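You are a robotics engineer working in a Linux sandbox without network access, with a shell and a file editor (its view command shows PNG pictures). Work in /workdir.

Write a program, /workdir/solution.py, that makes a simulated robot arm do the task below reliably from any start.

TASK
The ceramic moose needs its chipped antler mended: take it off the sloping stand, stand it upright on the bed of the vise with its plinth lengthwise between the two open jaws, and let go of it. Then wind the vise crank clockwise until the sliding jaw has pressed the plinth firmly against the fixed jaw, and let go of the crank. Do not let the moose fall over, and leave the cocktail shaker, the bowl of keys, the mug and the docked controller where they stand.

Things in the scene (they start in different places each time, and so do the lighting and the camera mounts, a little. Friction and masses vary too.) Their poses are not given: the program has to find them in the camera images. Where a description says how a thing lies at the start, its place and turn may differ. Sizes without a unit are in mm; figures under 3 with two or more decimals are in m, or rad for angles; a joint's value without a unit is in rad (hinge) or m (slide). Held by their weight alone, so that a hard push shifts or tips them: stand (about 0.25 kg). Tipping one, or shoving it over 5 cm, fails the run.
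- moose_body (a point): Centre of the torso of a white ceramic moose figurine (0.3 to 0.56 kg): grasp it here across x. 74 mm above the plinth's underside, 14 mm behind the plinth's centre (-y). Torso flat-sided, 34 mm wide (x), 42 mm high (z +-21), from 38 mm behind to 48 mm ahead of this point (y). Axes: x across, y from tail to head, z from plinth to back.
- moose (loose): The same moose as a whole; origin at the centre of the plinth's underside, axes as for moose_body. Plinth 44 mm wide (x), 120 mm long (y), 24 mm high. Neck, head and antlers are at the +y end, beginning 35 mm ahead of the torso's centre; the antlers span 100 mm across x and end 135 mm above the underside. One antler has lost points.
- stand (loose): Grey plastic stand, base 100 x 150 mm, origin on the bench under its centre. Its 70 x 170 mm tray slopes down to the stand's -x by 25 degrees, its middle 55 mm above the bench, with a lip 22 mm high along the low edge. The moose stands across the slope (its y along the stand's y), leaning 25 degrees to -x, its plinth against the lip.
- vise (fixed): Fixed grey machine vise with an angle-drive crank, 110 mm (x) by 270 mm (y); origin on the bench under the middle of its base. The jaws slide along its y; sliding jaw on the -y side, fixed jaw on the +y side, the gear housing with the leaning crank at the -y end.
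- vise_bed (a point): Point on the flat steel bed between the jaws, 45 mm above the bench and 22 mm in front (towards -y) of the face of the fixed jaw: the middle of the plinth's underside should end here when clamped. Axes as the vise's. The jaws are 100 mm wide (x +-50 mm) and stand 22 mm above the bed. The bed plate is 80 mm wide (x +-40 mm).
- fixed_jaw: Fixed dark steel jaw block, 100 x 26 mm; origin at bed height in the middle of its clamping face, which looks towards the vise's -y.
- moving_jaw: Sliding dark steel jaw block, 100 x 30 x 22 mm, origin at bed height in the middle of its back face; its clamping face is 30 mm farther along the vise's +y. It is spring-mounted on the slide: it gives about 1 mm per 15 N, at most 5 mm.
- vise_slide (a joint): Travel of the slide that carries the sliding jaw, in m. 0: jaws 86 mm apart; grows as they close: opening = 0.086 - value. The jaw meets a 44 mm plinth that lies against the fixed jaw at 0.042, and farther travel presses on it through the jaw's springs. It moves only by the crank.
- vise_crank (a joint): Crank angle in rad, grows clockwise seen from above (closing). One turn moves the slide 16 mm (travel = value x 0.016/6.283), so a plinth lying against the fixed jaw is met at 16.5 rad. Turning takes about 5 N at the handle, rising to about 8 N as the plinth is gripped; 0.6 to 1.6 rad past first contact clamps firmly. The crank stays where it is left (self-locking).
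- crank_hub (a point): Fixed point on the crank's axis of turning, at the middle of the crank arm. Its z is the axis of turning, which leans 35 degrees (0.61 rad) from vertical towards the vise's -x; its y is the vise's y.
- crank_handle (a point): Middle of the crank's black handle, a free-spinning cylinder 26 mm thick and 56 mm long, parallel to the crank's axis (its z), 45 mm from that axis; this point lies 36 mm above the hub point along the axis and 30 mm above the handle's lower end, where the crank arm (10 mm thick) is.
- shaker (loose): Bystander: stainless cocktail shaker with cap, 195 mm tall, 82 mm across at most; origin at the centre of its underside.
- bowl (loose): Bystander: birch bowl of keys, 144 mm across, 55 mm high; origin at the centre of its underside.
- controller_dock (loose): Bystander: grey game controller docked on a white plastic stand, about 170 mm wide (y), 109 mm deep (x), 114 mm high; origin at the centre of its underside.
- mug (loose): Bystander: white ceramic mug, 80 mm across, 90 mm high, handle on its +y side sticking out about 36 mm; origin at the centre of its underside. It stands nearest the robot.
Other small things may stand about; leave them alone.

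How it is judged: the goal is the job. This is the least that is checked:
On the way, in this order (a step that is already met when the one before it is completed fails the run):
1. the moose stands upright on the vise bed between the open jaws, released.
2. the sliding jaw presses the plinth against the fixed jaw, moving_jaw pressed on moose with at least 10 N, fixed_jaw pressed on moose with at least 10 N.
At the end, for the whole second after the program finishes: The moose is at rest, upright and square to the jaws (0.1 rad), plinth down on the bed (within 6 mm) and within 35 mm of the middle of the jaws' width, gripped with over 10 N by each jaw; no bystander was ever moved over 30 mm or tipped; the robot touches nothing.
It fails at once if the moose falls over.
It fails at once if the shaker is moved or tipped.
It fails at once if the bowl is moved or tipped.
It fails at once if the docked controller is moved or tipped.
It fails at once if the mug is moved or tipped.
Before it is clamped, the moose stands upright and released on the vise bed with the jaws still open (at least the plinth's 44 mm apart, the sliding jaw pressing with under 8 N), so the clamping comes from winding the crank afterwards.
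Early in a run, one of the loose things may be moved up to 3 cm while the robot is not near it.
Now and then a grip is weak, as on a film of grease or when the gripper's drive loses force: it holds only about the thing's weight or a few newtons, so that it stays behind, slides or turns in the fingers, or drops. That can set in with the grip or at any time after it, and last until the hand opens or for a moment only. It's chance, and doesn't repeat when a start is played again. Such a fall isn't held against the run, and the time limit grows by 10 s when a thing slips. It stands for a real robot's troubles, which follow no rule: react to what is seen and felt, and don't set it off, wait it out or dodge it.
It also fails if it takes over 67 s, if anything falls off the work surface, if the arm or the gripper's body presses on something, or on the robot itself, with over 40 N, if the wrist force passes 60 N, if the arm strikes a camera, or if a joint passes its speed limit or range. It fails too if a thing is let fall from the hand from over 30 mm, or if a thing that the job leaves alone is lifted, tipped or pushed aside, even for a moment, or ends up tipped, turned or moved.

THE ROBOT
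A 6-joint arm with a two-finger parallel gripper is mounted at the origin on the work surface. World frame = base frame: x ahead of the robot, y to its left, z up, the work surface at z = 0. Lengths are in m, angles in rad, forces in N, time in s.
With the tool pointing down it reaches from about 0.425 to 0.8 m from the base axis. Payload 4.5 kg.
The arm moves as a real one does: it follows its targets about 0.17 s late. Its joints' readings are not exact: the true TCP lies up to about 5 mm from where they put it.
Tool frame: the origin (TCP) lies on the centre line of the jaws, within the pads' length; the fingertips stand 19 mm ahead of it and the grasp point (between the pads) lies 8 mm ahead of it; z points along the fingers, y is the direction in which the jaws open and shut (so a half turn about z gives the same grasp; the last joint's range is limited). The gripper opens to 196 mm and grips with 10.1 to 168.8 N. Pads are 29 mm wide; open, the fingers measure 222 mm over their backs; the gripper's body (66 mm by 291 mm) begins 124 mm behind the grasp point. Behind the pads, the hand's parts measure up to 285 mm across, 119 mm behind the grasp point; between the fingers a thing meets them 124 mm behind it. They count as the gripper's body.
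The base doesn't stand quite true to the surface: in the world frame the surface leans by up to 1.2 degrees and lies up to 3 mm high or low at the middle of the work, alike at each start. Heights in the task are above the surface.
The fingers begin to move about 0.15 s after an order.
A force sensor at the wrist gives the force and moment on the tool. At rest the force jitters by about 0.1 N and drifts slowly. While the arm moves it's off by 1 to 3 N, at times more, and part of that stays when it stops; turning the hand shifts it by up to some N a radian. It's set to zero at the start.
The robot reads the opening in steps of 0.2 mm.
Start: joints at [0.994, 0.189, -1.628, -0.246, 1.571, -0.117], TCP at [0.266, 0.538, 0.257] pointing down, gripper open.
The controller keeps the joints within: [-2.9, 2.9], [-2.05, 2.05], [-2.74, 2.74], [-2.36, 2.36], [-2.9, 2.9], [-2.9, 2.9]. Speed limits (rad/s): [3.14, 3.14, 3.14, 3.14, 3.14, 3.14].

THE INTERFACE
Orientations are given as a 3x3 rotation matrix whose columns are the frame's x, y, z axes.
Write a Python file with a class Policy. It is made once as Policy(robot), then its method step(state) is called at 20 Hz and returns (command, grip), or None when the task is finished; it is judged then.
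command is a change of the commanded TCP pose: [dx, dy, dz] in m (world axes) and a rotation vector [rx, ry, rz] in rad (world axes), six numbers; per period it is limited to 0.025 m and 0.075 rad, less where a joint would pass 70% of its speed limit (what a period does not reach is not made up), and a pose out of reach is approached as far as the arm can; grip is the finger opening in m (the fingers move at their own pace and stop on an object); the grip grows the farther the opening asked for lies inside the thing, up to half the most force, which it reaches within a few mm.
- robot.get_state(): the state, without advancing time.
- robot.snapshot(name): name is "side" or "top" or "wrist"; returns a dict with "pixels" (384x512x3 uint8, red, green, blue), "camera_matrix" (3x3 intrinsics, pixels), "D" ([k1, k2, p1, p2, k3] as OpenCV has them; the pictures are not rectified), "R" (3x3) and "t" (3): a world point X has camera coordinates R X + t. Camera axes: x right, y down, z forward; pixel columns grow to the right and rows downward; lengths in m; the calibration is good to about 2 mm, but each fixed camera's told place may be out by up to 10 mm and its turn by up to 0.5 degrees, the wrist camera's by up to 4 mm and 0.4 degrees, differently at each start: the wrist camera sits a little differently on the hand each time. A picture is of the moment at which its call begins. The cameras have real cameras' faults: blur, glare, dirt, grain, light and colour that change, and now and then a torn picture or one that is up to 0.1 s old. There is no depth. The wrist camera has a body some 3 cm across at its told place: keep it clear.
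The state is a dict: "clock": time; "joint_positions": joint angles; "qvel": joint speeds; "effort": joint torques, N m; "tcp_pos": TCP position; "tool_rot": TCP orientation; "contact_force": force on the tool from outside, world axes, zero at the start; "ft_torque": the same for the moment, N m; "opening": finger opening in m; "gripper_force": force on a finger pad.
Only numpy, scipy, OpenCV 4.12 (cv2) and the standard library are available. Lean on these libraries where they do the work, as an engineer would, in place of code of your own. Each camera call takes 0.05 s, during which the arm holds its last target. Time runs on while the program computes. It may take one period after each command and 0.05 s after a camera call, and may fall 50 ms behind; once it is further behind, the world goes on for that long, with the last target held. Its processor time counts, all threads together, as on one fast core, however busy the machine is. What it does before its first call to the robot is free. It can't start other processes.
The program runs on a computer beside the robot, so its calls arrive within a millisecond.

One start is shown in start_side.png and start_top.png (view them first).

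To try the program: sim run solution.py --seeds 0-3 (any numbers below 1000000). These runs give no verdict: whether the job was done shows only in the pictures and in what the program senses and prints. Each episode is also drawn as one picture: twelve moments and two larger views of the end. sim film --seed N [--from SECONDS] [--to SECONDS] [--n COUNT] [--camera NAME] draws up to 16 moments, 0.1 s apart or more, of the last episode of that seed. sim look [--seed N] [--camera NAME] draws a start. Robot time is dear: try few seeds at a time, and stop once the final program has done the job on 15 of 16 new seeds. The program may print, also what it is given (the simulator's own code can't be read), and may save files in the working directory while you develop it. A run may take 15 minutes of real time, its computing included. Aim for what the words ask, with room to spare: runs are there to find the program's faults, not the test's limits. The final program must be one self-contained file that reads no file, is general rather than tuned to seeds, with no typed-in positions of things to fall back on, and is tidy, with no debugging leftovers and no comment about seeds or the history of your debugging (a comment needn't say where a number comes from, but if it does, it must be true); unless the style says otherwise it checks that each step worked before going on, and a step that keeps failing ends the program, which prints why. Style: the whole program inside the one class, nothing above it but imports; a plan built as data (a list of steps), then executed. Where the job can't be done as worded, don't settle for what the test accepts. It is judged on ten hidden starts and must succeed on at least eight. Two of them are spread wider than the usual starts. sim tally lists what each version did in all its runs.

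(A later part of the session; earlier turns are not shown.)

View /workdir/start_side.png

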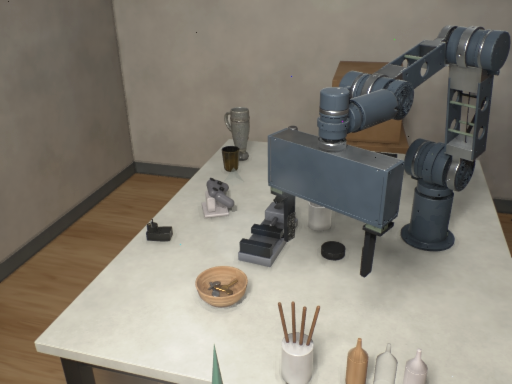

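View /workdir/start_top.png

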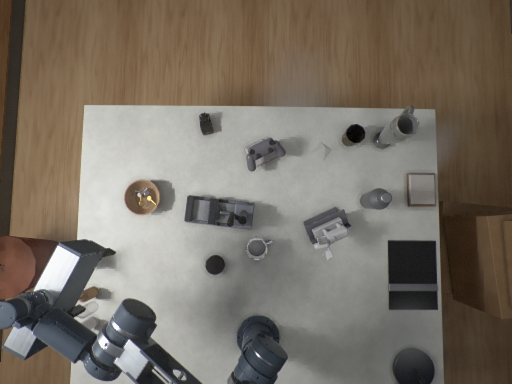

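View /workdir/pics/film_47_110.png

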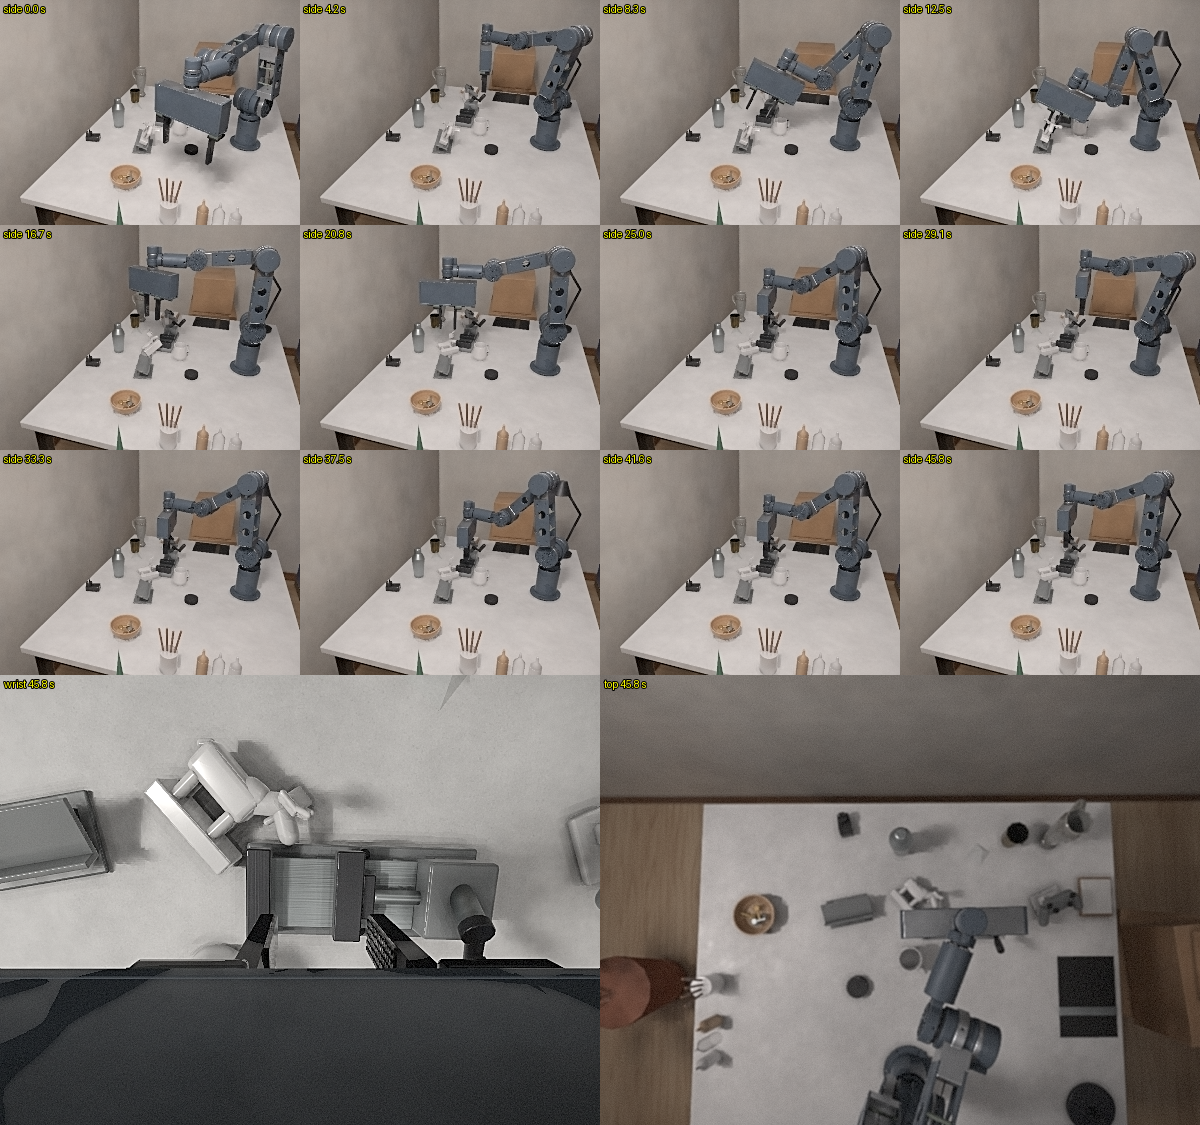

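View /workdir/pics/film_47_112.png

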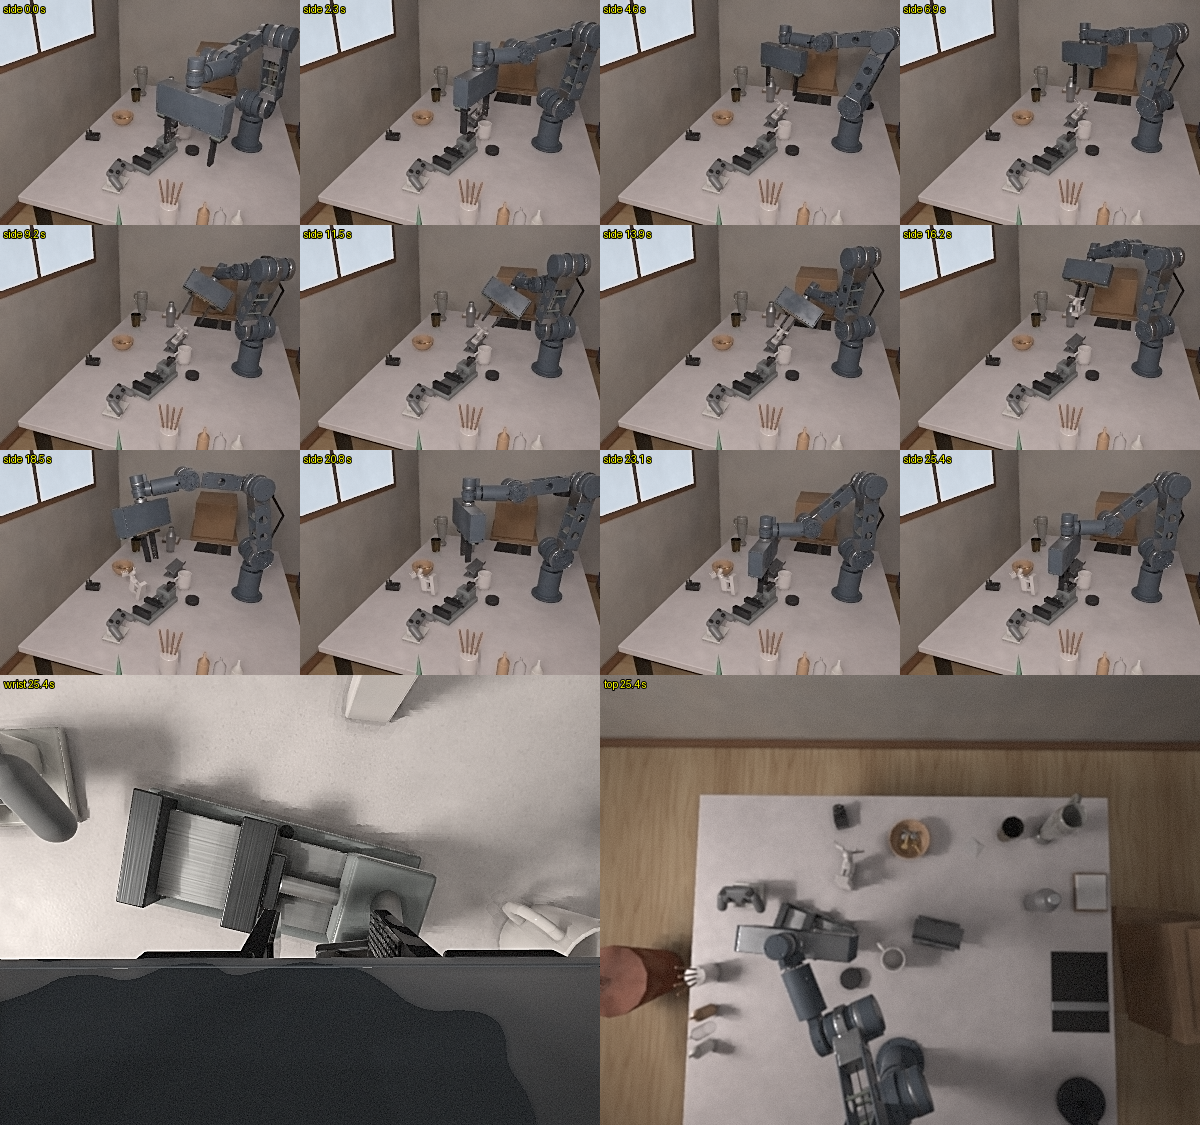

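```bash
cd /workdir && sed -n 690,705p solution.py; sed -n 900,1000p solution.py; cat dev/show.py; python3 dev/show.py 0081e6e4 | tail -30; wc -l solution.py
```

View /workdir/m.png

```text
        vise_behind = [dict(part, link=part["link"] + 1) for part in body]

        def model(links, parts, backdrop=(), faint=False):
            """The backdrop gives no edges of its own; faint includes white-on-white outlines."""
            return dict(links=links, parts=parts, scene=[*parts, *backdrop], faint=faint)

        self.models = {
            "vise body": model(self.vise_links, body + hub, shadows),
            "vise": model(self.vise_links, body + hub + crank, shadows),
            "crank": model(self.vise_links, hub[1:] + crank),
            "stand from afar": model(self.stand_links, moose + stand),
            "stand": model(self.stand_links, moose + stand, faint=True),
            "moose": model(lambda p: [self.placed(p)], moose, faint=True),
            "moose on bed": model(lambda p: [self.placed(p), *self.vise_links(self.vise)], moose, vise_behind, True),
            "fingers": model(self.finger_links, fingers),
        }
            frames = np.array(self.models[name]["links"](parameters(x)))[:, :3]
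            terms = [x]
            for view, edges, found, weight in matches:
                uv = self.project(view, np.einsum("nij,nj->ni", frames[edges["link"]], edges["local"]))
                miss = ((uv - found) * edges["normal"]).sum(1) - 0.5 * x[-1] * edges["signed"]
                terms.append(0.6 * weight * np.sign(miss) * scale * np.sqrt(np.log1p((miss / scale) ** 2)))
            return np.concatenate(terms)

        x = np.r_[(p - prior)[free] / sigma[free], 0]
        for reach in reaches:
            outlines = [(view, self.outline(name, parameters(x), view)) for view in views]
            matches = [(view, edges, *self.match(view, edges, reach)) for view, edges in outlines if len(edges["uv"])]
            x = least_squares(residuals, x, args=(matches, reach / 4), max_nfev=8, ftol=1e-3).x
        return parameters(x)

    def plan_template(self, name, p):
        """A model's edge normals seen from far above (rows along x), and the corner they start at."""
        far = 5.0
        view = dict(T=self.pose((0, 0, far), np.pi * np.sqrt([0.5, 0.5, 0])), clear=np.ones((200, 200), bool),
                    K=np.array([[far / self.CELL, 0, 100], [0, far / self.CELL, 100], [0, 0, 1]]))
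        edges = self.outline(name, p, view, 0.5)
        cells = edges["uv"].round().astype(int)[:, ::-1]
        template = np.zeros((*(np.ptp(cells, axis=0) + 1), 2), np.float32)
        np.add.at(template, tuple((cells - cells.min(0)).T), edges["normal"] / len(cells))
        return template, (cells.min(0) - 100) * self.CELL, p[6:]

    def spot(self, name, view):
        """Places within the arm's reach where the overhead picture shows a model, best first."""
        template, corner, rest = self.templates[name]
        plane = self.grid(0.36, 0.66, 0, self.CELL).reshape(2 * round(0.36 / self.CELL) + 1, -1, 3)
        found = []
        for yaw in np.arange(-0.9, 0.91, 0.1):
            turned = self.apply(self.pose((0.58, 0, 0.055), (0, 0, yaw)), plane)
            field = self.edge_field(self.sample(view["grey"], self.project(view, turned)), 1.2)
            likeness = cv2.matchTemplate(field * abs(field), template, cv2.TM_CCORR)
            peaks = (likeness == cv2.dilate(likeness, np.ones((15, 15)))) & (likeness > 0.08)
            origins = turned[np.nonzero(peaks)] - self.apply(self.pose(rotvec=(0, 0, yaw)), (*corner, 0.055))
            found += [(score, np.r_[origin, 0, 0, yaw, rest]) for score, origin in zip(likeness[peaks], origins)
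                      if 0.3 < np.hypot(*origin[:2]) < 0.9]
        distinct = []
        for _, p in sorted(found, key=lambda f: -f[0]):
            if len(distinct) < 8 and all(np.linalg.norm(p[:2] - q[:2]) > 0.04 for q in distinct):
                distinct.append(p)
        shifts, turns = self.grid(0.012, 0.012, 0, 0.003), np.arange(-0.1, 0.11, 0.05)
        ranked = [self.search(name, p, view, shifts, turns, blur=1.0) for p in distinct]
        return [p for p, _ in sorted(ranked, key=lambda r: -r[1])]
import sys,pickle,numpy as np,cv2
np.set_printoptions(precision=2,suppress=True,linewidth=200)
d=pickle.load(open(f'data/s_{sys.argv[1]}.pkl','rb'))
ims=[]
for n,st,c,ph in d['shots'][1:]:
    im=c['pixels'][:,:,::-1].copy();cv2.putText(im,f"{st['clock']:.1f} {ph}",(5,375),0,.6,(0,0,255),2);ims.append(im)
while len(ims)%4: ims.append(ims[0]*0)
cv2.imwrite('m.png',np.vstack([np.hstack(ims[i:i+4]) for i in range(0,len(ims),4)]))
if len(sys.argv)>2:
  a,b,k=map(float,sys.argv[2:5])
  for st,T,g,ph,tr in [l for l in d['log'] if a<=l[0]['clock']<=b][::int(k)]:
    print('%.2f'%st['clock'],ph[:8],'z%.1f'%(1000*st['tcp_pos'][2]),'e',1000*(T[:3,3]-st['tcp_pos']),'F',st['contact_force'],'M',100*st['tool_rot'].T@st['ft_torque'],'g %.1f %.1f %.0f'%(1000*g,1000*st['opening'],st['gripper_force']),np.array(tr) if tr else '')
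945 solution.py
```

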